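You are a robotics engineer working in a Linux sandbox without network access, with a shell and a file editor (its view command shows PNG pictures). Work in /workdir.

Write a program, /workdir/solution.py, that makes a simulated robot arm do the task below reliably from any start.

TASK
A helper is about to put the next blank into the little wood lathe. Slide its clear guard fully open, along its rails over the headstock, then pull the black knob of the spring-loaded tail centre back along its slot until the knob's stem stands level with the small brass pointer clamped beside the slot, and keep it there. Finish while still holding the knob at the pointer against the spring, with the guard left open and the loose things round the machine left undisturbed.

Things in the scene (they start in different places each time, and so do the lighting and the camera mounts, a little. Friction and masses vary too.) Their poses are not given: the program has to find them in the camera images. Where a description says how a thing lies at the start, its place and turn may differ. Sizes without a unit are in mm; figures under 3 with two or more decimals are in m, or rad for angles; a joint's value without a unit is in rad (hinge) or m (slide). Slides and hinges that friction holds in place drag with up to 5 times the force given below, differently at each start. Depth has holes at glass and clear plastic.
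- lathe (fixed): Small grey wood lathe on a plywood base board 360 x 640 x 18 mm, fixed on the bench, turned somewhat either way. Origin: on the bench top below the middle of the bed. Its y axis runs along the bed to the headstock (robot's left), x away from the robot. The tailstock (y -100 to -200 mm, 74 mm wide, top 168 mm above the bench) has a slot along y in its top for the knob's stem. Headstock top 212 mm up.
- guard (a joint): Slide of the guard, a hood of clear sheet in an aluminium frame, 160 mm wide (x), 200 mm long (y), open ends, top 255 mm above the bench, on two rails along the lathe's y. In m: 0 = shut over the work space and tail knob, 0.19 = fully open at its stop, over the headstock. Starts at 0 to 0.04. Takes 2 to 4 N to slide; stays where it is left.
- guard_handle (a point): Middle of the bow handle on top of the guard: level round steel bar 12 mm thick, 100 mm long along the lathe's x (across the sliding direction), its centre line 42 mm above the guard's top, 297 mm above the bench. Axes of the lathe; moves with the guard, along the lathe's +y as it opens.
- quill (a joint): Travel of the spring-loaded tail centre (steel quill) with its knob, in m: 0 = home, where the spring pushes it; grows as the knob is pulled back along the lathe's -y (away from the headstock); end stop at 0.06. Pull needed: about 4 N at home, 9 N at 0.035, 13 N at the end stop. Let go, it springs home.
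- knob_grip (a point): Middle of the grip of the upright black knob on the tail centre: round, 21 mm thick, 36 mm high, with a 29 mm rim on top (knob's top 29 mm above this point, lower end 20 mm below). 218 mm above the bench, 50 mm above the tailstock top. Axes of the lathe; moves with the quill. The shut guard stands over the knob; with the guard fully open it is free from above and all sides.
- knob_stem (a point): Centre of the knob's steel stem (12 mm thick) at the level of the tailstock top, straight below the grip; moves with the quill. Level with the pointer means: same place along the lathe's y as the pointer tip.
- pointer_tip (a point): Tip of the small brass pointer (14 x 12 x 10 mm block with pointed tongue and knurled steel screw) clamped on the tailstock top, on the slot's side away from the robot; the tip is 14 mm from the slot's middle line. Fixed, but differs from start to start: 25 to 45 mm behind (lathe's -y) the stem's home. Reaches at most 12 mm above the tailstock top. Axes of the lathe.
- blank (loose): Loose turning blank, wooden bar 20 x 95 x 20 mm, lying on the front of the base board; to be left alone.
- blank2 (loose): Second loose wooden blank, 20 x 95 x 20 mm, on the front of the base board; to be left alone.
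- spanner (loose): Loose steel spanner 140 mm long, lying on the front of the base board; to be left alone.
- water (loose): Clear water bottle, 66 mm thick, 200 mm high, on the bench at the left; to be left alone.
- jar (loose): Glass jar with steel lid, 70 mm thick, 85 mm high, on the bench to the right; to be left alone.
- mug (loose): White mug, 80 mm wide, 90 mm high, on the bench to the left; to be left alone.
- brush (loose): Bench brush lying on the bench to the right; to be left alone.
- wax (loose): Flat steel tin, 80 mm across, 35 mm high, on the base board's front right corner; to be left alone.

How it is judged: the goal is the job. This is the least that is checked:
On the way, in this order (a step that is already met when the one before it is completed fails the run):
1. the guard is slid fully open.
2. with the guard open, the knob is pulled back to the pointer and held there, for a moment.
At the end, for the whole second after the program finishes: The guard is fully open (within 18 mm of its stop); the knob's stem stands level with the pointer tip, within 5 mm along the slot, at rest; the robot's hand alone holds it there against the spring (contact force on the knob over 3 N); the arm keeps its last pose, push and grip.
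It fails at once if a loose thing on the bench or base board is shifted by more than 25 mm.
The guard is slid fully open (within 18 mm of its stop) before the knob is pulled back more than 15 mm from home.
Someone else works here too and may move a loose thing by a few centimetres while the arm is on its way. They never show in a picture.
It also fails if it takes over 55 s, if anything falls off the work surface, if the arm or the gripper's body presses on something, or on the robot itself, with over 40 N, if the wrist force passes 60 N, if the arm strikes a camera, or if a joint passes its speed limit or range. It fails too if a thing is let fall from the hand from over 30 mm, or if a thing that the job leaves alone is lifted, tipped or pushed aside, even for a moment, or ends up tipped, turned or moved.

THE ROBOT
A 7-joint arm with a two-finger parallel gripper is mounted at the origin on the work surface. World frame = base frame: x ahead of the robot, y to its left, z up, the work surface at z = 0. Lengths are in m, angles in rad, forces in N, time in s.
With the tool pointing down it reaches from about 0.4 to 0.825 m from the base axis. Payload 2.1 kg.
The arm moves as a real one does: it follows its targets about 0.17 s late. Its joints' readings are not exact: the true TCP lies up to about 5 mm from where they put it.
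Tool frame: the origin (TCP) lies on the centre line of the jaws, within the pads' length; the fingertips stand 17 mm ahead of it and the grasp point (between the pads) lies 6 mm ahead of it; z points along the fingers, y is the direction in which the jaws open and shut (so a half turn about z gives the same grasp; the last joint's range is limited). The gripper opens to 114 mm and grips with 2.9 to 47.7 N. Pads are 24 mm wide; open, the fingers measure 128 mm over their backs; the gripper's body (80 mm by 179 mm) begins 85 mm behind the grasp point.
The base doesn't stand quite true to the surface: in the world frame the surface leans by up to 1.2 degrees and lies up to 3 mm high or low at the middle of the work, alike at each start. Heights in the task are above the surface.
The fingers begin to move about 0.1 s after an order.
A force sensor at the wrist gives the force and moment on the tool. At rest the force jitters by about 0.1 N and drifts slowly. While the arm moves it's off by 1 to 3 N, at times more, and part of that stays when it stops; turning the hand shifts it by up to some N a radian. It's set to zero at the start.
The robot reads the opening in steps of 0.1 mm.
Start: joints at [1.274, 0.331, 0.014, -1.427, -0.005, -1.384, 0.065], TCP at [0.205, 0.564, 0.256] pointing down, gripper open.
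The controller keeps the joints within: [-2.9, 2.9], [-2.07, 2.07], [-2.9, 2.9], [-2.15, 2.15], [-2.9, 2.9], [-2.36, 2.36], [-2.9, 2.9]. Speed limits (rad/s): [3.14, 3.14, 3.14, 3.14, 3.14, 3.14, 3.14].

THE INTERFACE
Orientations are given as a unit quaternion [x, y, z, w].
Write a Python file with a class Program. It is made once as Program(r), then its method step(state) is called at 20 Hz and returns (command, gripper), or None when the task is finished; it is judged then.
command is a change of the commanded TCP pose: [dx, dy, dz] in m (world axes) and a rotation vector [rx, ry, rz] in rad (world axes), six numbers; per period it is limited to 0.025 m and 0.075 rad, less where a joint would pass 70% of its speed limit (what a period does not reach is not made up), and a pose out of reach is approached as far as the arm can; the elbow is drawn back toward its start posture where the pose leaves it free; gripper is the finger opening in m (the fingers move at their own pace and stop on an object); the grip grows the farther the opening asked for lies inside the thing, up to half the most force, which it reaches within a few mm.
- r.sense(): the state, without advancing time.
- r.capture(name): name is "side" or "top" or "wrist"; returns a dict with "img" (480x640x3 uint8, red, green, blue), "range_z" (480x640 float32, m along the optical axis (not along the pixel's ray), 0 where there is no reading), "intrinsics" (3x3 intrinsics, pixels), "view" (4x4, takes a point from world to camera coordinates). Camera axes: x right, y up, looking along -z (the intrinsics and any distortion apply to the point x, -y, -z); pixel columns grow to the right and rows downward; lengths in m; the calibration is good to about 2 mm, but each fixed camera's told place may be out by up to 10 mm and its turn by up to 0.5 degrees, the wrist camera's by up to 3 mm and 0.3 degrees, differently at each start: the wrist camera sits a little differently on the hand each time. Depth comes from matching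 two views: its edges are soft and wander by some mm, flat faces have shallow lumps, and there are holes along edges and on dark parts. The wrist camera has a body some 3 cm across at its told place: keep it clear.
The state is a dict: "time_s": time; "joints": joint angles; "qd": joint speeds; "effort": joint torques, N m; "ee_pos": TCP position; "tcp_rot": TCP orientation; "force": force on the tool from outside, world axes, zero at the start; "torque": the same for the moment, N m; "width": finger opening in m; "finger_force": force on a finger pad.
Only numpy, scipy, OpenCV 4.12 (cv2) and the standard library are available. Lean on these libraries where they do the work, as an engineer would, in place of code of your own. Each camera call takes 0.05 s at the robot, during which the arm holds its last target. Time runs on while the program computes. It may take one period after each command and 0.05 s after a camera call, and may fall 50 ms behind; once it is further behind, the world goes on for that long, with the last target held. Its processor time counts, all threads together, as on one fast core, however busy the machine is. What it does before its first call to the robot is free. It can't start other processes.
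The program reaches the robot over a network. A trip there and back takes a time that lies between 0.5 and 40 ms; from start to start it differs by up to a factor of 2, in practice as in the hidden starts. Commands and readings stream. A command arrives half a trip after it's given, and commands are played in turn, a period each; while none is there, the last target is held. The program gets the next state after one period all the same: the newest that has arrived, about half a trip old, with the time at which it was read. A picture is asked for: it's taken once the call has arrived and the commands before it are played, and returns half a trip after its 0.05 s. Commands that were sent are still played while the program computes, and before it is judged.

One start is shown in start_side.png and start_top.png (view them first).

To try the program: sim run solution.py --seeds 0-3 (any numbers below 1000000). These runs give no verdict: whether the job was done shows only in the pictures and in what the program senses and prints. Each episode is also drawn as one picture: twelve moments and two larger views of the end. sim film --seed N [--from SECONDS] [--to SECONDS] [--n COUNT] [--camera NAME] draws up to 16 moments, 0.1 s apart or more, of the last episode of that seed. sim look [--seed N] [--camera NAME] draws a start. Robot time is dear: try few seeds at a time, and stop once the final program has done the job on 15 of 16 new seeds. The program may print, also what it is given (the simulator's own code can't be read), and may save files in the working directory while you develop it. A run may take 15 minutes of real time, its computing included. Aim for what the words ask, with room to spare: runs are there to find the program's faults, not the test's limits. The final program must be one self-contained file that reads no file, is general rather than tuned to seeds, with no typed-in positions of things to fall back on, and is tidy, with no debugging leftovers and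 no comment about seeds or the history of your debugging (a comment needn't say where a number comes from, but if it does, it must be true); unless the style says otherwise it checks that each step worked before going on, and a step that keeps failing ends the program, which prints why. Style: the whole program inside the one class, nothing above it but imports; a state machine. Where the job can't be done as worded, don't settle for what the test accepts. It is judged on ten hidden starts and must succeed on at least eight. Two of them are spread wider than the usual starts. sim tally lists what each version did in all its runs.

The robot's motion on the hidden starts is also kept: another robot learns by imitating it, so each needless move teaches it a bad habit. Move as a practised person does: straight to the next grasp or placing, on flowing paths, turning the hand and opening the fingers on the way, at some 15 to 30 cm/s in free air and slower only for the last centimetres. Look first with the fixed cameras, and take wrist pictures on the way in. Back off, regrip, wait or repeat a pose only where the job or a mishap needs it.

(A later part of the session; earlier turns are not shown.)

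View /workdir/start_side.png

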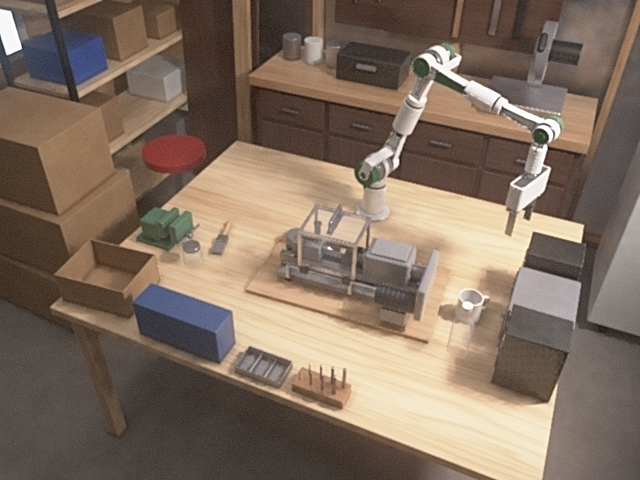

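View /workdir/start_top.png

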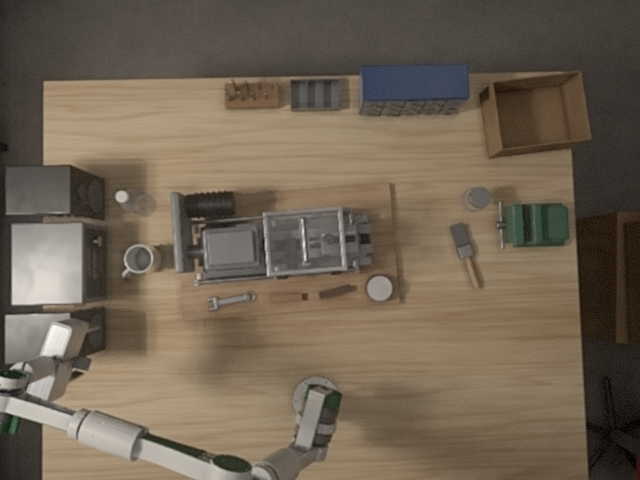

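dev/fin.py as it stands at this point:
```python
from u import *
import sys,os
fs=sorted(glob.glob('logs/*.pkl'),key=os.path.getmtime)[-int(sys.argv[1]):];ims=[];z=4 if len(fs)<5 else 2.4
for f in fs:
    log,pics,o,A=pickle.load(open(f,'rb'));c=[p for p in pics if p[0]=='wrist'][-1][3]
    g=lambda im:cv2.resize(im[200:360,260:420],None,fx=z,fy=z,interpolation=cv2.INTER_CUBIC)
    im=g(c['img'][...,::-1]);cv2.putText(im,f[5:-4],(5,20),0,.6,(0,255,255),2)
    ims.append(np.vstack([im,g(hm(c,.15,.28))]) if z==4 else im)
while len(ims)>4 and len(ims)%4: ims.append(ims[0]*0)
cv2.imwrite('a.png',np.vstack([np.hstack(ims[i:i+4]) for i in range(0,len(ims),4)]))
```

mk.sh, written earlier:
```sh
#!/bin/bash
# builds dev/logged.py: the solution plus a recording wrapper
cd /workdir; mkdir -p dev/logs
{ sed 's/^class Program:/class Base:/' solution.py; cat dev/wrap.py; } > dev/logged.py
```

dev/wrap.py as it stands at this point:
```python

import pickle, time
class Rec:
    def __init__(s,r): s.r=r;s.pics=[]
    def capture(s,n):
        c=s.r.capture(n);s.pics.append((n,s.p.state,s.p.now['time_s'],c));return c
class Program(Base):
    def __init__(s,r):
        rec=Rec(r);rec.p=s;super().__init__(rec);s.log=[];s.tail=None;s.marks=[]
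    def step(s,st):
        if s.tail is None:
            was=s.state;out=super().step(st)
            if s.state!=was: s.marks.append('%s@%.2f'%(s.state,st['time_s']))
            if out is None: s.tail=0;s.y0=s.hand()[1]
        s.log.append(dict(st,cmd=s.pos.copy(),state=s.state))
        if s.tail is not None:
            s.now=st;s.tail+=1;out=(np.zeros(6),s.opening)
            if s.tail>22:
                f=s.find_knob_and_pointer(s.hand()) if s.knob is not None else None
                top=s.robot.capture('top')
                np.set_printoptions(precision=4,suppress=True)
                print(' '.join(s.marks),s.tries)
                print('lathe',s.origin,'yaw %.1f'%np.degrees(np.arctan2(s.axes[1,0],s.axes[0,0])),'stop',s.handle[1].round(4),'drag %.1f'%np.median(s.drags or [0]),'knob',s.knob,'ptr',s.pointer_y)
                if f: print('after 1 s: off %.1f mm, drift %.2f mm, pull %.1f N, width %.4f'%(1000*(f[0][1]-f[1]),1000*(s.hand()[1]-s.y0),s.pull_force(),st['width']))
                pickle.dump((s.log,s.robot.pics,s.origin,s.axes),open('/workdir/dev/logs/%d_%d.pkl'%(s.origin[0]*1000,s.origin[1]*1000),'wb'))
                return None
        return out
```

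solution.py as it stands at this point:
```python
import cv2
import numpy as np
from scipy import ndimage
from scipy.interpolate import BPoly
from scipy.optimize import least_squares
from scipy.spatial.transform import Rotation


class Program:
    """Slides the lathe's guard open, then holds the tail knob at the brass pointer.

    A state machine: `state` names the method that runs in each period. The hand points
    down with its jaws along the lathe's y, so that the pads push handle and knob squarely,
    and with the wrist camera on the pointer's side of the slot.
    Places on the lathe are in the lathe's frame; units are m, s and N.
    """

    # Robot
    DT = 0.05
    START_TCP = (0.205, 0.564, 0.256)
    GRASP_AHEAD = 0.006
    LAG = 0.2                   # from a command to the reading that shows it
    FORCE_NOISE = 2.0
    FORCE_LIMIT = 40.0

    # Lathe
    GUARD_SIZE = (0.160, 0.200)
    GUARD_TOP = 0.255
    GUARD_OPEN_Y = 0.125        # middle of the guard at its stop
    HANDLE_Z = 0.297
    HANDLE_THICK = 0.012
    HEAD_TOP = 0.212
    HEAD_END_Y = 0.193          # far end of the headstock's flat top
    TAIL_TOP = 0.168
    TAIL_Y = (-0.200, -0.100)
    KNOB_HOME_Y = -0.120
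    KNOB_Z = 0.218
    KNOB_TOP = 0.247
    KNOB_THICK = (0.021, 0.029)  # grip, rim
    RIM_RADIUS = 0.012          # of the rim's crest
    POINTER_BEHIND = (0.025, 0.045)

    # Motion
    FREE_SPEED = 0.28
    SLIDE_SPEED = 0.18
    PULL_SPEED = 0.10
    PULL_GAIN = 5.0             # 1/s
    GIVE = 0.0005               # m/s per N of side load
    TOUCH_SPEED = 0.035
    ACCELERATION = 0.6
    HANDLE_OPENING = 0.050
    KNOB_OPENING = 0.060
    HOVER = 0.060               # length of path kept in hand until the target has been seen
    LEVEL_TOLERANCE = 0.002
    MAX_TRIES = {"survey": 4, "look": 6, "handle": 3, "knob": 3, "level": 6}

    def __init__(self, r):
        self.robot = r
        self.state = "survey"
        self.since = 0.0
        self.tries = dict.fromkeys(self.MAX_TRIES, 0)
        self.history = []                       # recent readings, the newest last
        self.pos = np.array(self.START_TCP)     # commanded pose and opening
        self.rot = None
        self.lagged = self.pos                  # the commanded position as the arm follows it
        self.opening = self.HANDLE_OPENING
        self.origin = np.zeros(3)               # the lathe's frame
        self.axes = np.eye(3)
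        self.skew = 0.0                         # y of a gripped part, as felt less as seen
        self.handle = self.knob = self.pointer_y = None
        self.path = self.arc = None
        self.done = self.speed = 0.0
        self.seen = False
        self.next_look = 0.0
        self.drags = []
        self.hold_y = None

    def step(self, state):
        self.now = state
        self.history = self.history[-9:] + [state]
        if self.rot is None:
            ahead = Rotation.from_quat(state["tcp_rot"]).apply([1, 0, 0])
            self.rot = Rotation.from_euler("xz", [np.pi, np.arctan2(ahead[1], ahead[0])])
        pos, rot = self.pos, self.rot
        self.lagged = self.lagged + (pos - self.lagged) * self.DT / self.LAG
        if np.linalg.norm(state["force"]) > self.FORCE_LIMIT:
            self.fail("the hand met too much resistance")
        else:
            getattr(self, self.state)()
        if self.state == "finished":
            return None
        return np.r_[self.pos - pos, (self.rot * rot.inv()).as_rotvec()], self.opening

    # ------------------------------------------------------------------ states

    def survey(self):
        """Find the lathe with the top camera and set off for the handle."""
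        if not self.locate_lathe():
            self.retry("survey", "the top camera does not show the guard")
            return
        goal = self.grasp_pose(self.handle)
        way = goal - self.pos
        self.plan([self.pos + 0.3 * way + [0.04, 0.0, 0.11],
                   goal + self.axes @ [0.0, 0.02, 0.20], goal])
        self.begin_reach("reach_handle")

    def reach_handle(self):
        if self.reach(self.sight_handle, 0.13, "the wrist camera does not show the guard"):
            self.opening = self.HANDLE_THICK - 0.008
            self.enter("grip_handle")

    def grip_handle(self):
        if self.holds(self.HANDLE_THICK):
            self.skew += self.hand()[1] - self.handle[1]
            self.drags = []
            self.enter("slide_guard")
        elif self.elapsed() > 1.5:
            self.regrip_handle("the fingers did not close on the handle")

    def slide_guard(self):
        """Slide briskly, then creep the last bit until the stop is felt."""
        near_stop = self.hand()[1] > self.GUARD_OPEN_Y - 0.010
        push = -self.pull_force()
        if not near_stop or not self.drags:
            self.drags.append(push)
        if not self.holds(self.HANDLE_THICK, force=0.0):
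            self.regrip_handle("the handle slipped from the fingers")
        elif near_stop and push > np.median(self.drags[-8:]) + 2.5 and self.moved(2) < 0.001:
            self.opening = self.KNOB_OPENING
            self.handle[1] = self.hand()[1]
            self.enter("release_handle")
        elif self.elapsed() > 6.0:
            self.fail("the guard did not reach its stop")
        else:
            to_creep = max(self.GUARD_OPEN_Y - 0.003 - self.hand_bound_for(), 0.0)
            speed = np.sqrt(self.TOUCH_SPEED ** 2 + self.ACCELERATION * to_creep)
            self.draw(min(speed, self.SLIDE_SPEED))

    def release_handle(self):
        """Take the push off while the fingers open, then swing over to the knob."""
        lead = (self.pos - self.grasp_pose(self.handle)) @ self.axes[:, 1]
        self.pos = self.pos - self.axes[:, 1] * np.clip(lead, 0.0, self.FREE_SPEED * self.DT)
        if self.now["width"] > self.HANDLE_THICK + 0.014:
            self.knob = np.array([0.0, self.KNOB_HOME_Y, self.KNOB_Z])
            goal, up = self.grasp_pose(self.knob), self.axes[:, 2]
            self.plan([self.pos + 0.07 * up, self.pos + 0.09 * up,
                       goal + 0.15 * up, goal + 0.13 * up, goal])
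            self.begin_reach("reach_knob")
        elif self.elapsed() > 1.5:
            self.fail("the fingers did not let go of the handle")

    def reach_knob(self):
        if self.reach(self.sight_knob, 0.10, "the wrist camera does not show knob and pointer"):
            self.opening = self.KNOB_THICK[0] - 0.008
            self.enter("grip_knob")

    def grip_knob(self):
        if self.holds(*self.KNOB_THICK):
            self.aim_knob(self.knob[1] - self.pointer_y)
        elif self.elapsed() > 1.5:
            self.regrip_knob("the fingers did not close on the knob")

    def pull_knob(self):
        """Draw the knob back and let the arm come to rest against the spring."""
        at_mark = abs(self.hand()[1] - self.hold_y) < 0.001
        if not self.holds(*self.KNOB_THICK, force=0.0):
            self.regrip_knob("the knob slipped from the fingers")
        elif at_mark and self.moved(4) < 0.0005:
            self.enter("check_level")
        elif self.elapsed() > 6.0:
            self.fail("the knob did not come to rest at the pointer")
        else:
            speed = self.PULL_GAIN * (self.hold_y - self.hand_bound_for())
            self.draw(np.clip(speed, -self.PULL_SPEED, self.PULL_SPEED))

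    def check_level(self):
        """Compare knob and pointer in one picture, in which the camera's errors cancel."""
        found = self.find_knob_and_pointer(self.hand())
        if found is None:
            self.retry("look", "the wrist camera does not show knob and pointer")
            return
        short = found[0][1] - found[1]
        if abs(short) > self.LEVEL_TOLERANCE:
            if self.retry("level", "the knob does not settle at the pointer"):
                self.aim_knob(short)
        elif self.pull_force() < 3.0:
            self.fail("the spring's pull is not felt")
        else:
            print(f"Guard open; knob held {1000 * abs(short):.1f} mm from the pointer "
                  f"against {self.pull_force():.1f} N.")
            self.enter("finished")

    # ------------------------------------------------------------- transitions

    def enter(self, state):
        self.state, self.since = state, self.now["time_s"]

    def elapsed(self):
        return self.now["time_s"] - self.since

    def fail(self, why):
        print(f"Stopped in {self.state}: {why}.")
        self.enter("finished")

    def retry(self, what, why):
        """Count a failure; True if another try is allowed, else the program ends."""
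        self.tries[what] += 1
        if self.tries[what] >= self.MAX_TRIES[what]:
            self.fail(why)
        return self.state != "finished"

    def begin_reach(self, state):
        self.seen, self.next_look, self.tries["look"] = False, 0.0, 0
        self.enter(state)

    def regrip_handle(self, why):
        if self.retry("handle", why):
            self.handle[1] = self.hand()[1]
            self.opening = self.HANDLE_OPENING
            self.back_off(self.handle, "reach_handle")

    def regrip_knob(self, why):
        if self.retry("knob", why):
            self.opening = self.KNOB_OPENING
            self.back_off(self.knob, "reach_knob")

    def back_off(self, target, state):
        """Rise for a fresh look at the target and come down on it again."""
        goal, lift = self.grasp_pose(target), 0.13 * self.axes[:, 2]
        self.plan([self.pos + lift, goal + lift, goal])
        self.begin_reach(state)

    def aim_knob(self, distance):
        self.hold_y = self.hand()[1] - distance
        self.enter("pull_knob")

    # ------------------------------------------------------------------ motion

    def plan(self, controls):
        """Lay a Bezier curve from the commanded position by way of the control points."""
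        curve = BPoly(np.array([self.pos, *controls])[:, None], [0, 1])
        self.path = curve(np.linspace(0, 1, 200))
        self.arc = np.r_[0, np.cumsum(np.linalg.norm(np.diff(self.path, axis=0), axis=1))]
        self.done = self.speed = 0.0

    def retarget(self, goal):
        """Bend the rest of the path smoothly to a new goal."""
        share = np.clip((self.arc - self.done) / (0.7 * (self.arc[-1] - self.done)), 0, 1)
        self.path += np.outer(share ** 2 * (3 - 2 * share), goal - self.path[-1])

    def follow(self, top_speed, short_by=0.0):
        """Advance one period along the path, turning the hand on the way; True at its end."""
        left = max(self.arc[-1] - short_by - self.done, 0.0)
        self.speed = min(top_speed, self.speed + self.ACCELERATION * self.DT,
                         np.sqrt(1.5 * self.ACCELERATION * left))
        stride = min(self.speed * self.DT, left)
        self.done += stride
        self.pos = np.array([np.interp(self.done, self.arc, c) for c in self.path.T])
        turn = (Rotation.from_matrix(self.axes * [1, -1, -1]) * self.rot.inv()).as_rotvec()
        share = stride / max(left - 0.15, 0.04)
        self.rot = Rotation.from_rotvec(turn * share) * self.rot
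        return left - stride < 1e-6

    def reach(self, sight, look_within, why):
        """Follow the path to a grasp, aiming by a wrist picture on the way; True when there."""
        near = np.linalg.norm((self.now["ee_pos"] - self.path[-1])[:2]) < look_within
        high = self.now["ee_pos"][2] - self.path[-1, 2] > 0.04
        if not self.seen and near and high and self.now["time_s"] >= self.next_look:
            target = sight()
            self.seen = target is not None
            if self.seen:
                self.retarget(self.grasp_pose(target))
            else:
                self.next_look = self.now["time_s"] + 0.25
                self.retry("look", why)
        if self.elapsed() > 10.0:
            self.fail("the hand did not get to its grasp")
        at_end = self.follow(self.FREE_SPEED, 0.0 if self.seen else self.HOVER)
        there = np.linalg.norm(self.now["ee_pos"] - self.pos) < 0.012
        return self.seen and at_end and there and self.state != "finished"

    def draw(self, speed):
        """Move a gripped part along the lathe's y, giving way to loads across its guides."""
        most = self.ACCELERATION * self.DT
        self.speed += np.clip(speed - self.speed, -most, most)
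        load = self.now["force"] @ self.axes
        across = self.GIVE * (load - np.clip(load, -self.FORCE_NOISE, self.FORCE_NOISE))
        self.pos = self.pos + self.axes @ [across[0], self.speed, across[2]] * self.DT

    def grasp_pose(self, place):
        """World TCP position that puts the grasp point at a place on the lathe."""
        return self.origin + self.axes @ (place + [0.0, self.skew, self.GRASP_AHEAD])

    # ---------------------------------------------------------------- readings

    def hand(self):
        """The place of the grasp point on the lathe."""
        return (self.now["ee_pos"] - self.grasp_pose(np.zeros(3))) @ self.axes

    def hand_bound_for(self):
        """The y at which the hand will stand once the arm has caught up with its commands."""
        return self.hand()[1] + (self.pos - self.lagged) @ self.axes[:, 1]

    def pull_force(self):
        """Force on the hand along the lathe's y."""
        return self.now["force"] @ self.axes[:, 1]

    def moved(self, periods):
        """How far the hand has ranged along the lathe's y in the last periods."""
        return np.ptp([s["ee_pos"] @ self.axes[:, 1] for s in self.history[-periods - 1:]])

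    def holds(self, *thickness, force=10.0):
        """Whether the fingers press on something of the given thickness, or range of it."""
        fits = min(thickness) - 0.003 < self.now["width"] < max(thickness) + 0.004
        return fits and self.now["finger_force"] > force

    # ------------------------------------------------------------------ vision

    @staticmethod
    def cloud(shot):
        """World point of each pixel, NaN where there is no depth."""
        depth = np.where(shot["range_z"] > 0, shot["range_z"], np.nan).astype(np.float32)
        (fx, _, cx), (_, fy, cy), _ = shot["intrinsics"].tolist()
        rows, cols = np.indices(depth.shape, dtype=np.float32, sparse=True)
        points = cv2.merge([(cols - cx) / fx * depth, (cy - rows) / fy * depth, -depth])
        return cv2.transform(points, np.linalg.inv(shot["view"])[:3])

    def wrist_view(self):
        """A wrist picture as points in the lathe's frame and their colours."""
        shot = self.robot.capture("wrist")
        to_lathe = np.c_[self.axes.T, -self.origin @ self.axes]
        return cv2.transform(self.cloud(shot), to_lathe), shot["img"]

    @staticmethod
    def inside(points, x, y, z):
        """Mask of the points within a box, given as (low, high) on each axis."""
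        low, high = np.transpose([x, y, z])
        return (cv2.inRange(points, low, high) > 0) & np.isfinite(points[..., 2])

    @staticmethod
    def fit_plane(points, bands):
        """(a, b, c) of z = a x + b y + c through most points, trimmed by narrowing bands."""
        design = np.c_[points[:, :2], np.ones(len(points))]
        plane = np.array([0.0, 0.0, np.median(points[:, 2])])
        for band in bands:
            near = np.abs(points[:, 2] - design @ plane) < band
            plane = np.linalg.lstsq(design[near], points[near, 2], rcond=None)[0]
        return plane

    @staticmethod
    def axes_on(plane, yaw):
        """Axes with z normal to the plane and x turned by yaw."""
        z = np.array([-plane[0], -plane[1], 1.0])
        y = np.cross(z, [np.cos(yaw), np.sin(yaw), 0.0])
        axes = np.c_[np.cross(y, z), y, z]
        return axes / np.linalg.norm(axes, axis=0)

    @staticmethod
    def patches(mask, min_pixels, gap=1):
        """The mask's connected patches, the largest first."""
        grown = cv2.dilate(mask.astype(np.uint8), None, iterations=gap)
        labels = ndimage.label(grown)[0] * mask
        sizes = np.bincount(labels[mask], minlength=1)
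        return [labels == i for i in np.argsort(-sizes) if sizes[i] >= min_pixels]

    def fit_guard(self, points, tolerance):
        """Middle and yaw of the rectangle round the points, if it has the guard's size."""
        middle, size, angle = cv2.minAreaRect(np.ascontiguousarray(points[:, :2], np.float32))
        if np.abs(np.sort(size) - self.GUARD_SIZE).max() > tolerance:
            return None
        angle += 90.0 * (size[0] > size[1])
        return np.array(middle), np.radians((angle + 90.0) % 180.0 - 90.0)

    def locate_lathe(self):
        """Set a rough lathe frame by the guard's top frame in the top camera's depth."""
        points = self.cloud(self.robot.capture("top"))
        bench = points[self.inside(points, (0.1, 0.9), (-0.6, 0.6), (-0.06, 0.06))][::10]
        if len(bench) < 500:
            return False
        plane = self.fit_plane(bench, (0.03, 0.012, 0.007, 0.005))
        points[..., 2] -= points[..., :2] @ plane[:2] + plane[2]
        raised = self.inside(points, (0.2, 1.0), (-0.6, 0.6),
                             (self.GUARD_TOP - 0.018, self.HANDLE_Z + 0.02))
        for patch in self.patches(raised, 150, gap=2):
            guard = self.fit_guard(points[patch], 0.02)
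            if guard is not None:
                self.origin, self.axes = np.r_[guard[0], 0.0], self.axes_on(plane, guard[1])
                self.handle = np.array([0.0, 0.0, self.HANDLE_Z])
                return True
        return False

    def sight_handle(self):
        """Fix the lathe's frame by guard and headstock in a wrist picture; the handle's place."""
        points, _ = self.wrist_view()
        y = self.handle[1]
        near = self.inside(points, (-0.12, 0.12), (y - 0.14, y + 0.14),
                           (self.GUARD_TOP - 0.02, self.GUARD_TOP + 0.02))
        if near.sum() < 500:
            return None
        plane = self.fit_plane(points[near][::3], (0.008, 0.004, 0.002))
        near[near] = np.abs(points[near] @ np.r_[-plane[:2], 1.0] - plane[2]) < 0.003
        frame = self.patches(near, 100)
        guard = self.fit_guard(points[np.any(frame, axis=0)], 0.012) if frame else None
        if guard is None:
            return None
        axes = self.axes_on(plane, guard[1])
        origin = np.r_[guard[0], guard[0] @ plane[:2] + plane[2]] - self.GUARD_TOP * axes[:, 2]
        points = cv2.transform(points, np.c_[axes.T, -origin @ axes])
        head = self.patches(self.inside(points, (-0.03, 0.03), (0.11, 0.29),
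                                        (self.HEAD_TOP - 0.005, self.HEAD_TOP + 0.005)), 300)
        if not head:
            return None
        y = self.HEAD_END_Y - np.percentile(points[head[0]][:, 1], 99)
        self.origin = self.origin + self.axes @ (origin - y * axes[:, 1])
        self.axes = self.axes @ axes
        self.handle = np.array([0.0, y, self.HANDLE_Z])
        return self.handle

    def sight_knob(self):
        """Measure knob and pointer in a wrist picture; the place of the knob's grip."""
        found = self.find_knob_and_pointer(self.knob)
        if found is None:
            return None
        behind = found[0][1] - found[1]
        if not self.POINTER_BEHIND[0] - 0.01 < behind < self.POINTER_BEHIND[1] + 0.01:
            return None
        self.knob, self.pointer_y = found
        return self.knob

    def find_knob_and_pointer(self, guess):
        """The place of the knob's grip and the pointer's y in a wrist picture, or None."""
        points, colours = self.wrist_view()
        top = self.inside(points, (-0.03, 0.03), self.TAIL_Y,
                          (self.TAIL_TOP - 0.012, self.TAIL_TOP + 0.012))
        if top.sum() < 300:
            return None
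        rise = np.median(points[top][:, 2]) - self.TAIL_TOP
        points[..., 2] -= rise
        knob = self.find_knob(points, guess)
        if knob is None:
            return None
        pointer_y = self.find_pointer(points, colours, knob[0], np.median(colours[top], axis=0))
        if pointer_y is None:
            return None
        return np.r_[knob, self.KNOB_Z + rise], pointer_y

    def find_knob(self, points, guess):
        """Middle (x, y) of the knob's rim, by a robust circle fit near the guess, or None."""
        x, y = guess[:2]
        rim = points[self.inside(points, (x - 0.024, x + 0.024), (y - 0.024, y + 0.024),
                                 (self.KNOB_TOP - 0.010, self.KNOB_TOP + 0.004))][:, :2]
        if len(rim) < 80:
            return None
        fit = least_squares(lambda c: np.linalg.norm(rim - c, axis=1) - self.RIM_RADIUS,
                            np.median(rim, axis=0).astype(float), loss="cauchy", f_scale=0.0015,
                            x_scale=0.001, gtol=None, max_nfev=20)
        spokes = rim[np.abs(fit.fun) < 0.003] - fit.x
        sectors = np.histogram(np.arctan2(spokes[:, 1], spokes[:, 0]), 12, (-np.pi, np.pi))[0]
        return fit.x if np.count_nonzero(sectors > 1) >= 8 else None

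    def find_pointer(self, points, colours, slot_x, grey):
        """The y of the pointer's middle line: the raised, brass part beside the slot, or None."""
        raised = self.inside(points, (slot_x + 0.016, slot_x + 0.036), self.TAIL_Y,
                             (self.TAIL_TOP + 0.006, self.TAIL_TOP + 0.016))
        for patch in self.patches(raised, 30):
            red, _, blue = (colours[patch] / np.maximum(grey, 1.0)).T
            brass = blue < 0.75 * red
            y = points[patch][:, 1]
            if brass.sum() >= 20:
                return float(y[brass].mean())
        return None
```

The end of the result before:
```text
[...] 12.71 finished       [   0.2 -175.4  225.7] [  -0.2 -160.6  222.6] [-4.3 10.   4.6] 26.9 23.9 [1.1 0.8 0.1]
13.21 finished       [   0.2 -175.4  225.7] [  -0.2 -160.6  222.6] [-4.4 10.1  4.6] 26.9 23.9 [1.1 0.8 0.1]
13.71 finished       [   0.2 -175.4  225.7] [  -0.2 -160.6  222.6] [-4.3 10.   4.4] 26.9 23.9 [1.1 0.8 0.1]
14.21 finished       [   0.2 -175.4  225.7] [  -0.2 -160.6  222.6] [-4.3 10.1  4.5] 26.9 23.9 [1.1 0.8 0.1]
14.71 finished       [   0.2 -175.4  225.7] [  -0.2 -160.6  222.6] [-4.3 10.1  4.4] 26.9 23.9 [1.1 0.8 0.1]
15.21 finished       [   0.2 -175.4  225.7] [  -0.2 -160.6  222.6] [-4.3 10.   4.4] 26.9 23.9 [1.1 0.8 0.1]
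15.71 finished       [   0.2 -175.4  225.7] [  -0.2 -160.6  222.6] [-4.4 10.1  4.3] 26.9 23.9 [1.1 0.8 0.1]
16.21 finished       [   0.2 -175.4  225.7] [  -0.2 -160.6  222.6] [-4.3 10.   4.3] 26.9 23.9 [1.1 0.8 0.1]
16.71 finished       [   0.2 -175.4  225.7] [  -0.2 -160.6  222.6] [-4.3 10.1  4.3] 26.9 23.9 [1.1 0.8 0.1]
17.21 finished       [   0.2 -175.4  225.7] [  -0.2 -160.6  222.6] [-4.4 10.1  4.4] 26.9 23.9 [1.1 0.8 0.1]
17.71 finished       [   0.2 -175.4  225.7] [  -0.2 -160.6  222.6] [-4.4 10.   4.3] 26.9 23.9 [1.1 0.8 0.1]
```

```bash
cd /workdir; cat > solution.py <<'E'
import cv2
import numpy as np
from scipy import ndimage
from scipy.interpolate import BPoly
from scipy.optimize import least_squares
from scipy.spatial.transform import Rotation


class Program:
    """Slides the lathe's guard open, then holds the tail knob at the brass pointer.

    A state machine: `state` names the method that runs in each period.
        survey -> reach_handle -> grip_handle -> slide_guard -> release_handle
               -> reach_knob -> grip_knob -> pull_knob -> check_level -> finished
    The hand points down with its jaws along the lathe's y, so that the pads push handle and
    knob squarely, and with the wrist camera on the pointer's side of the slot.
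    A "place" is a point in the lathe's frame. Units are m, s and N.
    """

    # Robot
    DT = 0.05
    START_TCP = (0.205, 0.564, 0.256)
    GRASP_AHEAD = 0.006
    LAG = 0.2                   # from a command to the reading that shows it
    FORCE_NOISE = 2.0
    BUMP_FORCE = 12.0
    HEAVY_PUSH = 28.0           # more than the guard's drag can be
    FORCE_LIMIT = 48.0

    # Lathe
    GUARD_SIZE = (0.160, 0.200)
    GUARD_TOP = 0.255
    GUARD_OPEN_Y = 0.125        # middle of the guard at its stop
    HANDLE_Z = 0.297
    HANDLE_THICK = 0.012
    HEAD_TOP = 0.212
    HEAD_END_Y = 0.193          # far end of the headstock's flat top
    TAIL_TOP = 0.168
    TAIL_Y = (-0.200, -0.100)
    KNOB_HOME_Y = -0.120
    KNOB_Z = 0.218
    KNOB_TOP = 0.247
    KNOB_THICK = (0.021, 0.029)  # grip, rim
    RIM_RADIUS = 0.012          # of the rim's crest
    POINTER_BEHIND = (0.025, 0.045)

    # Motion
    FREE_SPEED = 0.28
    SLIDE_SPEED = 0.18
    PULL_SPEED = 0.10
    TOUCH_SPEED = 0.035
    ACCELERATION = 0.6
    PULL_GAIN = 6.5             # 1/s
    GIVE = 0.0005               # m/s per N of side load
    HANDLE_OPENING = 0.050
    KNOB_OPENING = 0.060
    SQUEEZE = 0.008             # opening asked for inside a gripped part
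    HOVER = 0.060               # length of path kept in hand until the target has been seen

    # Checks
    OPEN_TOLERANCE = 0.010
    LEVEL_TOLERANCE = 0.002
    MAX_TRIES = {"survey": 4, "look": 6, "handle": 3, "knob": 3, "level": 6}

    def __init__(self, r):
        self.robot = r
        self.state, self.since = "survey", 0.0
        self.tries = dict.fromkeys(self.MAX_TRIES, 0)
        self.now, self.history = None, []       # the newest reading; the recent ones

        self.pos, self.rot = np.array(self.START_TCP), None     # commanded pose
        self.opening = self.HANDLE_OPENING
        self.lagged = self.pos                  # the commanded position as the arm follows it
        self.path = self.arc = None             # points of the path; length up to each
        self.done = self.speed = 0.0
        self.seen, self.next_look = False, 0.0

        self.origin, self.axes = np.zeros(3), np.eye(3)         # the lathe's frame
        self.frame_fixed = False
        self.skew = 0.0                         # y of a part as gripped, less its y as seen
        self.handle = np.array([0.0, 0.0, self.HANDLE_Z])
        self.knob = np.array([0.0, self.KNOB_HOME_Y, self.KNOB_Z])
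        self.pointer_y = self.hold_y = None
        self.drags = []

    def step(self, state):
        self.now = state
        self.history = self.history[-9:] + [state]
        if self.rot is None:
            ahead = Rotation.from_quat(state["tcp_rot"]).apply([1, 0, 0])
            self.rot = Rotation.from_euler("xz", [np.pi, np.arctan2(ahead[1], ahead[0])])
        pos, rot = self.pos, self.rot
        self.lagged = self.lagged + (pos - self.lagged) * self.DT / self.LAG
        if np.linalg.norm(state["force"]) > self.FORCE_LIMIT:
            self.fail("the hand met too much resistance")
        else:
            getattr(self, self.state)()
        if self.state == "finished":
            return None
        return np.r_[self.pos - pos, (self.rot * rot.inv()).as_rotvec()], self.opening

    # ------------------------------------------------------------------ states

    def survey(self):
        """Find the lathe with the top camera and set off for the handle."""
        if not self.locate_lathe():
            self.retry("survey", "the top camera does not show the guard")
            return
        goal = self.grasp_pose(self.handle)
        self.begin_reach("reach_handle", [self.pos + 0.3 * (goal - self.pos) + [0.04, 0.0, 0.11],
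                                          goal + self.axes @ [0.0, 0.02, 0.20], goal])

    def reach_handle(self):
        if self.bumped():
            self.regrip_handle("the hand bumped on its way to the handle")
        elif self.look_due(0.13):
            found = self.find_handle(self.wrist_view()[0])
            self.handle = self.handle if found is None else found
            self.aim_at(found, "the wrist camera does not show the guard")
        elif self.arrive():
            self.opening = self.HANDLE_THICK - self.SQUEEZE
            self.enter("grip_handle")

    def grip_handle(self):
        if self.holds(self.HANDLE_THICK):
            self.skew += self.hand()[1] - self.handle[1]
            self.drags = []
            self.enter("slide_guard")
        elif self.elapsed() > 1.5:
            self.regrip_handle("the fingers did not close on the handle")

    def slide_guard(self):
        """Slide briskly, then creep the last bit until the stop is felt."""
        self.handle[1] = self.hand()[1]
        near_stop = self.handle[1] > self.GUARD_OPEN_Y - self.OPEN_TOLERANCE
        push = -self.pull_force()
        if not near_stop or not self.drags:
            self.drags.append(push)
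        if not self.holds(self.HANDLE_THICK, force=0.0):
            self.regrip_handle("the handle slipped from the fingers")
        elif near_stop and push > np.median(self.drags[-8:]) + 2.5 and self.moved(2) < 0.001:
            self.opening = self.KNOB_OPENING
            self.enter("release_handle")
        elif self.elapsed() > 7.0:
            self.fail("the guard did not reach its stop")
        elif push > self.HEAVY_PUSH:
            self.draw(self.TOUCH_SPEED)
        else:
            to_creep = max(self.GUARD_OPEN_Y - 0.003 - self.hand_bound_for(), 0.0)
            speed = np.sqrt(self.TOUCH_SPEED ** 2 + self.ACCELERATION * to_creep)
            self.draw(min(speed, self.SLIDE_SPEED))

    def release_handle(self):
        """Take the push off while the fingers open, then swing over to the knob."""
        lead = (self.pos - self.grasp_pose(self.handle)) @ self.axes[:, 1]
        self.pos = self.pos - self.axes[:, 1] * np.clip(lead, 0.0, self.FREE_SPEED * self.DT)
        if self.now["width"] > self.HANDLE_THICK + 0.014:
            goal, up = self.grasp_pose(self.knob), self.axes[:, 2]
            self.begin_reach("reach_knob", [self.pos + 0.07 * up, self.pos + 0.09 * up,
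                                            goal + 0.15 * up, goal + 0.13 * up, goal])
        elif self.elapsed() > 1.5:
            self.fail("the fingers did not let go of the handle")

    def reach_knob(self):
        if self.bumped():
            self.regrip_knob("the hand bumped on its way to the knob")
        elif self.look_due(0.10):
            self.sight_tailstock()
        elif self.arrive():
            self.opening = self.KNOB_THICK[0] - self.SQUEEZE
            self.enter("grip_knob")

    def grip_knob(self):
        if self.holds(*self.KNOB_THICK):
            self.begin_pull(self.knob[1] - self.pointer_y)
        elif self.elapsed() > 1.5:
            self.regrip_knob("the fingers did not close on the knob")

    def pull_knob(self):
        """Draw the knob back by the measured hand position, as the arm yields to the spring."""
        if not self.holds(*self.KNOB_THICK, force=0.0):
            self.regrip_knob("the knob slipped from the fingers")
        elif abs(self.hand()[1] - self.hold_y) < 0.001 and self.moved(4) < 0.0006:
            self.enter("check_level")
        elif self.elapsed() > 6.0:
            self.fail("the knob did not come to rest at the pointer")
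        else:
            speed = self.PULL_GAIN * (self.hold_y - self.hand_bound_for())
            self.draw(np.clip(speed, -self.PULL_SPEED, self.PULL_SPEED))

    def check_level(self):
        """Compare knob and pointer in one picture, in which the camera's errors cancel."""
        knob, pointer_y = self.find_knob_and_pointer(*self.wrist_view(), self.hand())
        if knob is None:
            self.retry("level", "the wrist camera does not show the held knob and the pointer")
        elif abs(knob[1] - pointer_y) > self.LEVEL_TOLERANCE:
            if self.retry("level", "the knob does not settle at the pointer"):
                self.begin_pull(knob[1] - pointer_y)
        elif self.pull_force() < 3.0:
            self.retry("level", "the spring's pull is not felt")
        else:
            print(f"Guard open; knob held {1000 * abs(knob[1] - pointer_y):.1f} mm from the "
                  f"pointer against {self.pull_force():.1f} N.")
            self.enter("finished")

    # ------------------------------------------------------------- transitions

    def enter(self, state):
        self.state, self.since, self.speed = state, self.now["time_s"], 0.0

    def elapsed(self):
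        return self.now["time_s"] - self.since

    def fail(self, why):
        print(f"Stopped in {self.state}: {why}.")
        self.enter("finished")

    def retry(self, what, why):
        """Count a failure; True if another try is allowed, else the program ends."""
        self.tries[what] += 1
        if self.tries[what] >= self.MAX_TRIES[what]:
            self.fail(why)
        return self.state != "finished"

    def begin_reach(self, state, controls):
        """Set off on a Bezier curve from the commanded position, by the control points."""
        curve = BPoly(np.array([self.pos, *controls])[:, None], [0, 1])
        self.path = curve(np.linspace(0, 1, 200))
        self.arc = np.r_[0, np.cumsum(np.linalg.norm(np.diff(self.path, axis=0), axis=1))]
        self.done, self.seen, self.tries["look"] = 0.0, False, 0
        self.enter(state)

    def begin_pull(self, distance):
        self.hold_y = self.hand()[1] - distance
        self.enter("pull_knob")

    def regrip_handle(self, why):
        if self.retry("handle", why):
            self.opening = self.HANDLE_OPENING
            self.back_off("reach_handle", self.handle)

    def regrip_knob(self, why):
        if self.retry("knob", why):
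            self.opening = self.KNOB_OPENING
            self.back_off("reach_knob", self.knob)

    def back_off(self, state, place):
        """Rise for a fresh look at a place and come down on it again."""
        goal = self.grasp_pose(place)
        height = goal[2] + 0.13
        self.begin_reach(state, [np.r_[self.pos[:2], height], np.r_[goal[:2], height], goal])

    def sight_tailstock(self):
        """See in one wrist picture that the guard stayed open, and where knob and pointer are."""
        points, colours = self.wrist_view()
        guard_y = self.find_opened_guard(points)
        if guard_y is not None and guard_y < self.GUARD_OPEN_Y - self.OPEN_TOLERANCE:
            self.handle[1] = guard_y
            self.regrip_handle("the guard does not stay open")
            return
        knob, pointer_y = self.find_knob_and_pointer(points, colours, self.knob)
        nearest, farthest = self.POINTER_BEHIND
        good = knob is not None and nearest - 0.01 < knob[1] - pointer_y < farthest + 0.01
        if good:
            self.knob, self.pointer_y = knob, pointer_y
        self.aim_at(knob if good else None, "the wrist camera does not show knob and pointer")

    # ------------------------------------------------------------------ motion

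    def look_due(self, within):
        """Whether the hand has come over its goal and still needs a wrist picture of it."""
        offset = self.now["ee_pos"] - self.path[-1]
        return (not self.seen and self.now["time_s"] >= self.next_look
                and np.linalg.norm(offset[:2]) < within and offset[2] > 0.04)

    def aim_at(self, place, why):
        """Go on, with the rest of the path bent smoothly to a place; None is a failed look."""
        if place is None:
            self.next_look = self.now["time_s"] + 0.25
            self.retry("look", why)
        else:
            share = np.clip((self.arc - self.done) / (0.7 * (self.arc[-1] - self.done)), 0, 1)
            shift = self.grasp_pose(place) - self.path[-1]
            self.path += np.outer(share ** 2 * (3 - 2 * share), shift)
            self.seen = True
        self.follow()

    def follow(self):
        """Advance one period along the path, turning the hand on the way; True at its end."""
        left = max(self.arc[-1] - self.done - (0.0 if self.seen else self.HOVER), 0.0)
        self.speed = min(self.FREE_SPEED, self.speed + self.ACCELERATION * self.DT,
                         np.sqrt(1.5 * self.ACCELERATION * (self.arc[-1] - self.done)),
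                         np.sqrt(4.0 * self.ACCELERATION * left))
        stride = min(self.speed * self.DT, left)
        self.done = min(self.done + stride, self.arc[-1])
        self.pos = np.array([np.interp(self.done, self.arc, c) for c in self.path.T])
        turn = (Rotation.from_matrix(self.axes * [1, -1, -1]) * self.rot.inv()).as_rotvec()
        share = stride / max(self.arc[-1] - self.done - 0.2, 0.04)
        self.rot = Rotation.from_rotvec(turn * share) * self.rot
        return self.arc[-1] - self.done < 1e-6

    def arrive(self):
        """Follow the path; True once the hand is near enough to its end to start closing."""
        if self.elapsed() > 10.0:
            self.fail("the hand did not get to its grasp")
            return False
        return self.follow() and np.linalg.norm(self.now["ee_pos"] - self.pos) < 0.012

    def draw(self, speed):
        """Move a gripped part along the lathe's y, giving way to loads across its guides."""
        most = self.ACCELERATION * self.DT
        self.speed += np.clip(speed - self.speed, -most, most)
        load = self.now["force"] @ self.axes
        across = self.GIVE * (load - np.clip(load, -self.FORCE_NOISE, self.FORCE_NOISE))
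        self.pos = self.pos + self.axes @ [across[0], self.speed, across[2]] * self.DT

    def grasp_pose(self, place):
        """World TCP position that puts the grasp point at a place."""
        return self.origin + self.axes @ (place + [0.0, self.skew, self.GRASP_AHEAD])

    # ---------------------------------------------------------------- readings

    def hand(self):
        """The place of the grasp point."""
        return (self.now["ee_pos"] - self.grasp_pose(np.zeros(3))) @ self.axes

    def hand_bound_for(self):
        """The y at which the hand will stand once the arm has caught up with its commands."""
        return self.hand()[1] + (self.pos - self.lagged) @ self.axes[:, 1]

    def pull_force(self):
        """Force on the hand along the lathe's y."""
        return self.now["force"] @ self.axes[:, 1]

    def bumped(self):
        """Whether the hand has met something on the last stretch to a grasp."""
        return self.seen and np.linalg.norm(self.now["force"]) > self.BUMP_FORCE

    def moved(self, periods):
        """How far the hand has ranged along the lathe's y in the last periods."""
        return np.ptp([s["ee_pos"] @ self.axes[:, 1] for s in self.history[-periods - 1:]])

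    def holds(self, *thickness, force=10.0):
        """Whether the fingers press on something of the given thickness, or range of it."""
        fits = min(thickness) - 0.003 < self.now["width"] < max(thickness) + 0.004
        return fits and self.now["finger_force"] > force

    # ------------------------------------------------------------------ vision

    @staticmethod
    def cloud(shot):
        """World point of each pixel, NaN where there is no depth."""
        depth = np.where(shot["range_z"] > 0, shot["range_z"], np.nan).astype(np.float32)
        (fx, _, cx), (_, fy, cy), _ = shot["intrinsics"].tolist()
        rows, cols = np.indices(depth.shape, dtype=np.float32, sparse=True)
        points = cv2.merge([(cols - cx) / fx * depth, (cy - rows) / fy * depth, -depth])
        return cv2.transform(points, np.linalg.inv(shot["view"])[:3])

    @staticmethod
    def in_frame(points, origin, axes):
        return cv2.transform(points, np.c_[axes.T, -origin @ axes])

    def wrist_view(self):
        """A wrist picture: each pixel's place and colour."""
        shot = self.robot.capture("wrist")
        return self.in_frame(self.cloud(shot), self.origin, self.axes), shot["img"]

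    @staticmethod
    def inside(points, x, y, z):
        """Mask of the points within a box, given as (low, high) on each axis."""
        low, high = np.transpose([x, y, z]).astype(float)
        return (cv2.inRange(points, low, high) > 0) & np.isfinite(points[..., 2])

    @staticmethod
    def patches(mask, min_pixels, gap=1):
        """The mask's connected patches, the largest first."""
        grown = cv2.dilate(mask.astype(np.uint8), None, iterations=gap)
        labels = ndimage.label(grown)[0] * mask
        sizes = np.bincount(labels[mask], minlength=1)
        return [labels == i for i in np.argsort(-sizes) if sizes[i] >= min_pixels]

    @staticmethod
    def fit_plane(points, bands):
        """(a, b, c) of z = a x + b y + c through most points, trimmed by narrowing bands."""
        design = np.c_[points[:, :2], np.ones(len(points))]
        plane = np.array([0.0, 0.0, np.median(points[:, 2])])
        for band in bands:
            near = np.abs(points[:, 2] - design @ plane) < band
            plane = np.linalg.lstsq(design[near], points[near, 2], rcond=None)[0]
        return plane

    @staticmethod
    def axes_on(plane, yaw):
        """Axes with z normal to the plane and x turned by yaw."""
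        z = np.array([-plane[0], -plane[1], 1.0])
        y = np.cross(z, [np.cos(yaw), np.sin(yaw), 0.0])
        axes = np.c_[np.cross(y, z), y, z]
        return axes / np.linalg.norm(axes, axis=0)

    def fit_guard(self, points, tolerance):
        """Middle and yaw of the rectangle round the points, if it has the guard's size."""
        middle, size, angle = cv2.minAreaRect(np.ascontiguousarray(points[:, :2], np.float32))
        if np.abs(np.sort(size) - self.GUARD_SIZE).max() > tolerance:
            return None
        angle += 90.0 * (size[0] > size[1])
        return np.array(middle), np.radians((angle + 90.0) % 180.0 - 90.0)

    def locate_lathe(self):
        """Set a rough lathe frame under the guard as the top camera sees it; True if found."""
        points = self.cloud(self.robot.capture("top"))
        bench = points[self.inside(points, (0.1, 0.9), (-0.6, 0.6), (-0.06, 0.06))][::10]
        if len(bench) < 500:
            return False
        plane = self.fit_plane(bench, (0.03, 0.012, 0.007, 0.005))
        points[..., 2] -= points[..., :2] @ plane[:2] + plane[2]
        raised = self.inside(points, (0.2, 1.0), (-0.6, 0.6),
                             (self.GUARD_TOP - 0.018, self.HANDLE_Z + 0.02))
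        for patch in self.patches(raised, 150, gap=2):
            guard = self.fit_guard(points[patch], 0.022)
            if guard is not None:
                self.origin, self.axes = np.r_[guard[0], 0.0], self.axes_on(plane, guard[1])
                return True
        return False

    def find_handle(self, points):
        """The handle's place, over the middle of the guard's top frame, or None.

        The first good picture also fixes the lathe's frame, by guard and headstock.
        """
        y = self.handle[1]
        near = self.inside(points, (-0.12, 0.12), (y - 0.14, y + 0.14),
                           (self.GUARD_TOP - 0.02, self.GUARD_TOP + 0.02))
        if near.sum() < 500:
            return None
        plane = self.fit_plane(points[near][::3], (0.008, 0.004, 0.002))
        near[near] = np.abs(points[near] @ np.r_[-plane[:2], 1.0] - plane[2]) < 0.003
        frame = self.patches(near, 100)
        guard = self.fit_guard(points[np.any(frame, axis=0)], 0.012) if frame else None
        if guard is None:
            return None
        middle, yaw = guard
        if self.frame_fixed:
            return np.r_[middle, self.HANDLE_Z]

        axes = self.axes_on(plane, yaw)
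        below = np.r_[middle, middle @ plane[:2] + plane[2]] - self.GUARD_TOP * axes[:, 2]
        points = self.in_frame(points, below, axes)
        head = self.patches(self.inside(points, (-0.03, 0.03), (0.11, 0.29),
                                        (self.HEAD_TOP - 0.005, self.HEAD_TOP + 0.005)), 300)
        if not head:
            return None
        y = self.HEAD_END_Y - np.percentile(points[head[0]][:, 1], 99)
        self.origin = self.origin + self.axes @ (below - y * axes[:, 1])
        self.axes = self.axes @ axes
        self.frame_fixed = True
        return np.array([0.0, y, self.HANDLE_Z])

    def find_opened_guard(self, points):
        """The y of the guard's middle, from its end that faces the knob, or None."""
        frame = self.inside(points, (-0.085, 0.085), (self.KNOB_HOME_Y + 0.05, self.GUARD_OPEN_Y),
                            (self.GUARD_TOP - 0.005, self.GUARD_TOP + 0.005))
        bars = self.patches(frame, 300)
        if not bars:
            return None
        return np.percentile(points[bars[0]][:, 1], 2) + self.GUARD_SIZE[1] / 2

    def find_knob_and_pointer(self, points, colours, guess):
        """The place of the knob's grip, near a guess, and the pointer's y; or two Nones."""
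        top = self.inside(points, (-0.03, 0.03), self.TAIL_Y,
                          (self.TAIL_TOP - 0.012, self.TAIL_TOP + 0.012))
        if top.sum() < 300:
            return None, None
        rise = np.median(points[top][:, 2]) - self.TAIL_TOP
        points = points - np.float32([0.0, 0.0, rise])
        knob = self.find_knob(points, guess)
        if knob is None:
            return None, None
        pointer_y = self.find_pointer(points, colours, knob[0], np.median(colours[top], axis=0))
        if pointer_y is None:
            return None, None
        return np.r_[knob, self.KNOB_Z + rise], pointer_y

    def find_knob(self, points, guess):
        """Middle (x, y) of the knob's rim, by a robust circle fit near the guess, or None."""
        x, y = guess[:2]
        rim = points[self.inside(points, (x - 0.024, x + 0.024), (y - 0.024, y + 0.024),
                                 (self.KNOB_TOP - 0.010, self.KNOB_TOP + 0.004))][:, :2]
        if len(rim) < 80:
            return None
        fit = least_squares(lambda c: np.linalg.norm(rim - c, axis=1) - self.RIM_RADIUS,
                            np.median(rim, axis=0).astype(float), loss="cauchy", f_scale=0.0015,
                            x_scale=0.001, gtol=None, max_nfev=20)
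        spokes = rim[np.abs(fit.fun) < 0.003] - fit.x
        sectors = np.histogram(np.arctan2(spokes[:, 1], spokes[:, 0]), 12, (-np.pi, np.pi))[0]
        return fit.x if np.count_nonzero(sectors > 1) >= 8 else None

    def find_pointer(self, points, colours, slot_x, grey):
        """The y of the raised part beside the slot that is yellower than grey, or None."""
        raised = self.inside(points, (slot_x + 0.016, slot_x + 0.036), self.TAIL_Y,
                             (self.TAIL_TOP + 0.006, self.TAIL_TOP + 0.016))
        for patch in self.patches(raised, 30):
            red, _, blue = (colours[patch] / np.maximum(grey, 1.0)).T
            if np.count_nonzero(blue < 0.85 * red) >= 10:
                return float(points[patch][:, 1].mean())
        return None
E
python3 - <<'E'
s=open('dev/wrap.py').read()
s=s.replace("f=s.find_knob_and_pointer(s.hand()) if s.knob is not None else None","f=s.find_knob_and_pointer(*s.wrist_view(),s.hand())").replace("if f: print","if f[0] is not None: print")
s=s.replace("                pickle.dump","""                J=np.array([l['joints'] for l in s.log]);print('guard seen',s.gy,'skew %.4f'%s.skew,'q4',J[:,3].min().round(2),J[:,3].max().round(2),'|q|max',abs(J).max(0).round(1))
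                pickle.dump""")
s=s.replace("    def step(s,st):","    gy=None\n    def find_opened_guard(s,p):\n        s.gy=super().find_opened_guard(p);return s.gy\n    def step(s,st):")
open('dev/wrap.py','w').write(s)
E
dev/mk.sh; sim run dev/logged.py --seeds 3-10 | grep -v drawn; cd dev; python3 fin.py 8
```

View /workdir/dev/a.png

```text
seed 3: ran (12.61 s)
  peaks (forces smoothed over 0.04 s; joint_speed as a share of its limit): {'wrist_N': 14.17, 'joint_speed': 0.19}
  printed:
    Guard open; knob held 0.7 mm from the pointer against 9.6 N.
    reach_handle@0.00 grip_handle@3.80 slide_guard@4.25 release_handle@5.80 reach_knob@6.05 grip_knob@8.01 pull_knob@8.41 check_level@10.01 finished@10.06 {'survey': 0, 'look': 0, 'handle': 0, 'knob': 0, 'level': 0}
    lathe [ 0.6179 -0.0931 -0.0026] yaw 1.9 stop 0.1245 drag 5.9 knob [ 0.0003 -0.1207  0.2167] ptr -0.15601977705955505
    after 1 s: off -0.8 mm, drift -1.45 mm, pull 9.7 N, width 0.0269
    guard seen 0.12570357 skew -0.0006 q4 -1.48 -1.08 |q|max [1.3 0.5 0.4 1.5 0.1 1.7 0.4]
seed 4: ran (12.21 s)
  peaks (forces smoothed over 0.04 s; joint_speed as a share of its limit): {'wrist_N': 14.21, 'joint_speed': 0.17}
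  printed:
    Guard open; knob held 0.1 mm from the pointer against 10.7 N.
    reach_handle@0.00 grip_handle@3.20 slide_guard@3.65 release_handle@5.25 reach_knob@5.50 grip_knob@7.51 pull_knob@7.91 check_level@9.61 finished@9.66 {'survey': 0, 'look': 0, 'handle': 0, 'knob': 0, 'level': 0}
    lathe [ 0.6133  0.1122 -0.0095] yaw -9.4 stop 0.1237 drag 7.7 knob [-0.0011 -0.121   0.2168] ptr -0.15806353092193604
    after 1 s: off -0.4 mm, drift -0.14 mm, pull 10.7 N, width 0.0269
    guard seen 0.1253717 skew -0.0004 q4 -1.49 -1.0 |q|max [1.3 0.5 0.3 1.5 0.1 1.7 0.6]
seed 5: ran (12.46 s)
  peaks (forces smoothed over 0.04 s; joint_speed as a share of its limit): {'wrist_N': 12.67, 'joint_speed': 0.18}
  printed:
    Guard open; knob held 0.8 mm from the pointer against 9.8 N.
    reach_handle@0.00 grip_handle@3.45 slide_guard@3.90 release_handle@5.55 reach_knob@5.80 grip_knob@7.81 pull_knob@8.21 check_level@9.86 finished@9.91 {'survey': 0, 'look': 0, 'handle': 0, 'knob': 0, 'level': 0}
    lathe [ 0.5953  0.0046 -0.0042] yaw -4.8 stop 0.1264 drag 6.9 knob [ 0.0003 -0.1193  0.2168] ptr -0.1552070528268814
    after 1 s: off 0.4 mm, drift -0.57 mm, pull 9.6 N, width 0.0269
    guard seen 0.12674868 skew -0.0003 q4 -1.46 -1.16 |q|max [1.3 0.4 0.3 1.5 0.1 1.7 0.4]
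seed 6: ran (11.81 s)
  peaks (forces smoothed over 0.04 s; joint_speed as a share of its limit): {'wrist_N': 11.27, 'joint_speed': 0.17}
  printed:
    Guard open; knob held 1.5 mm from the pointer against 8.3 N.
    reach_handle@0.00 grip_handle@3.10 slide_guard@3.55 release_handle@5.05 reach_knob@5.30 grip_knob@7.31 pull_knob@7.71 check_level@9.21 finished@9.26 {'survey': 0, 'look': 0, 'handle': 0, 'knob': 0, 'level': 0}
    lathe [0.5036 0.0795 0.0006] yaw -2.4 stop 0.1259 drag 4.5 knob [ 0.0004 -0.12    0.2172] ptr -0.15086600184440613
    after 1 s: off 1.3 mm, drift -0.08 mm, pull 8.1 N, width 0.0269
    guard seen 0.12549713 skew -0.0008 q4 -1.68 -1.34 |q|max [1.3 0.3 0.4 1.7 0.1 1.7 0.5]
seed 7: ran (11.66 s)
  peaks (forces smoothed over 0.04 s; joint_speed as a share of its limit): {'wrist_N': 13.11, 'joint_speed': 0.18}
  printed:
    Guard open; knob held 1.0 mm from the pointer against 8.1 N.
    reach_handle@0.00 grip_handle@3.00 slide_guard@3.45 release_handle@5.05 reach_knob@5.30 grip_knob@7.31 pull_knob@7.71 check_level@9.06 finished@9.11 {'survey': 0, 'look': 0, 'handle': 0, 'knob': 0, 'level': 0}
    lathe [ 0.4758  0.0907 -0.0022] yaw -6.1 stop 0.1253 drag 7.5 knob [ 0.0005 -0.12    0.2169] ptr -0.14675354957580566
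    after 1 s: off 0.7 mm, drift -0.36 mm, pull 8.1 N, width 0.0269
    guard seen 0.12598479 skew -0.0016 q4 -1.78 -1.39 |q|max [1.3 0.3 0.4 1.8 0.  1.7 0.6]
seed 8: ran (12.46 s)
  peaks (forces smoothed over 0.04 s; joint_speed as a share of its limit): {'wrist_N': 15.76, 'joint_speed': 0.17}
  printed:
    Guard open; knob held 1.1 mm from the pointer against 11.0 N.
    reach_handle@0.00 grip_handle@3.40 slide_guard@3.85 release_handle@5.55 reach_knob@5.80 grip_knob@7.81 pull_knob@8.21 check_level@9.86 finished@9.91 {'survey': 0, 'look': 0, 'handle': 0, 'knob': 0, 'level': 0}
    lathe [ 0.6068  0.0455 -0.0035] yaw 6.6 stop 0.1254 drag 9.9 knob [ 0.0003 -0.1202  0.2166] ptr -0.1560494303703308
    after 1 s: off -0.3 mm, drift -1.11 mm, pull 11.0 N, width 0.0269
    guard seen 0.1258435 skew -0.0015 q4 -1.43 -1.12 |q|max [1.3 0.4 0.3 1.4 0.1 1.7 0.3]
seed 9: ran (12.51 s)
  peaks (forces smoothed over 0.04 s; joint_speed as a share of its limit): {'wrist_N': 13.77, 'joint_speed': 0.18}
  printed:
    Guard open; knob held 0.3 mm from the pointer against 8.0 N.
    reach_handle@0.00 grip_handle@3.65 slide_guard@4.10 release_handle@5.80 reach_knob@6.05 grip_knob@8.06 pull_knob@8.46 check_level@9.91 finished@9.96 {'survey': 0, 'look': 0, 'handle': 0, 'knob': 0, 'level': 0}
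    lathe [ 0.622  -0.0504 -0.002 ] yaw 6.6 stop 0.126 drag 7.0 knob [ 0.0005 -0.1197  0.2163] ptr -0.14585041999816895
    after 1 s: off -1.3 mm, drift -1.48 mm, pull 8.4 N, width 0.0269
    guard seen 0.1258593 skew -0.0000 q4 -1.45 -1.08 |q|max [1.3 0.5 0.3 1.5 0.1 1.7 0.3]
seed 10: ran (12.66 s)
  peaks (forces smoothed over 0.04 s; joint_speed as a share of its limit): {'wrist_N': 14.06, 'joint_speed': 0.19}
  printed:
    Guard open; knob held 0.6 mm from the pointer against 10.8 N.
    reach_handle@0.00 grip_handle@3.60 slide_guard@4.05 release_handle@5.70 reach_knob@5.95 grip_knob@7.96 pull_knob@8.36 check_level@10.06 finished@10.11 {'survey': 0, 'look': 0, 'handle': 0, 'knob': 0, 'level': 0}
    lathe [ 0.6223 -0.0293 -0.0052] yaw -7.6 stop 0.1255 drag 8.1 knob [-0.0007 -0.1201  0.217 ] ptr -0.16144320368766785
    after 1 s: off 0.0 mm, drift -0.79 mm, pull 11.0 N, width 0.0269
    guard seen 0.12556663 skew -0.0033 q4 -1.45 -1.08 |q|max [1.3 0.5 0.3 1.5 0.1 1.7 0.4]
8 run
```

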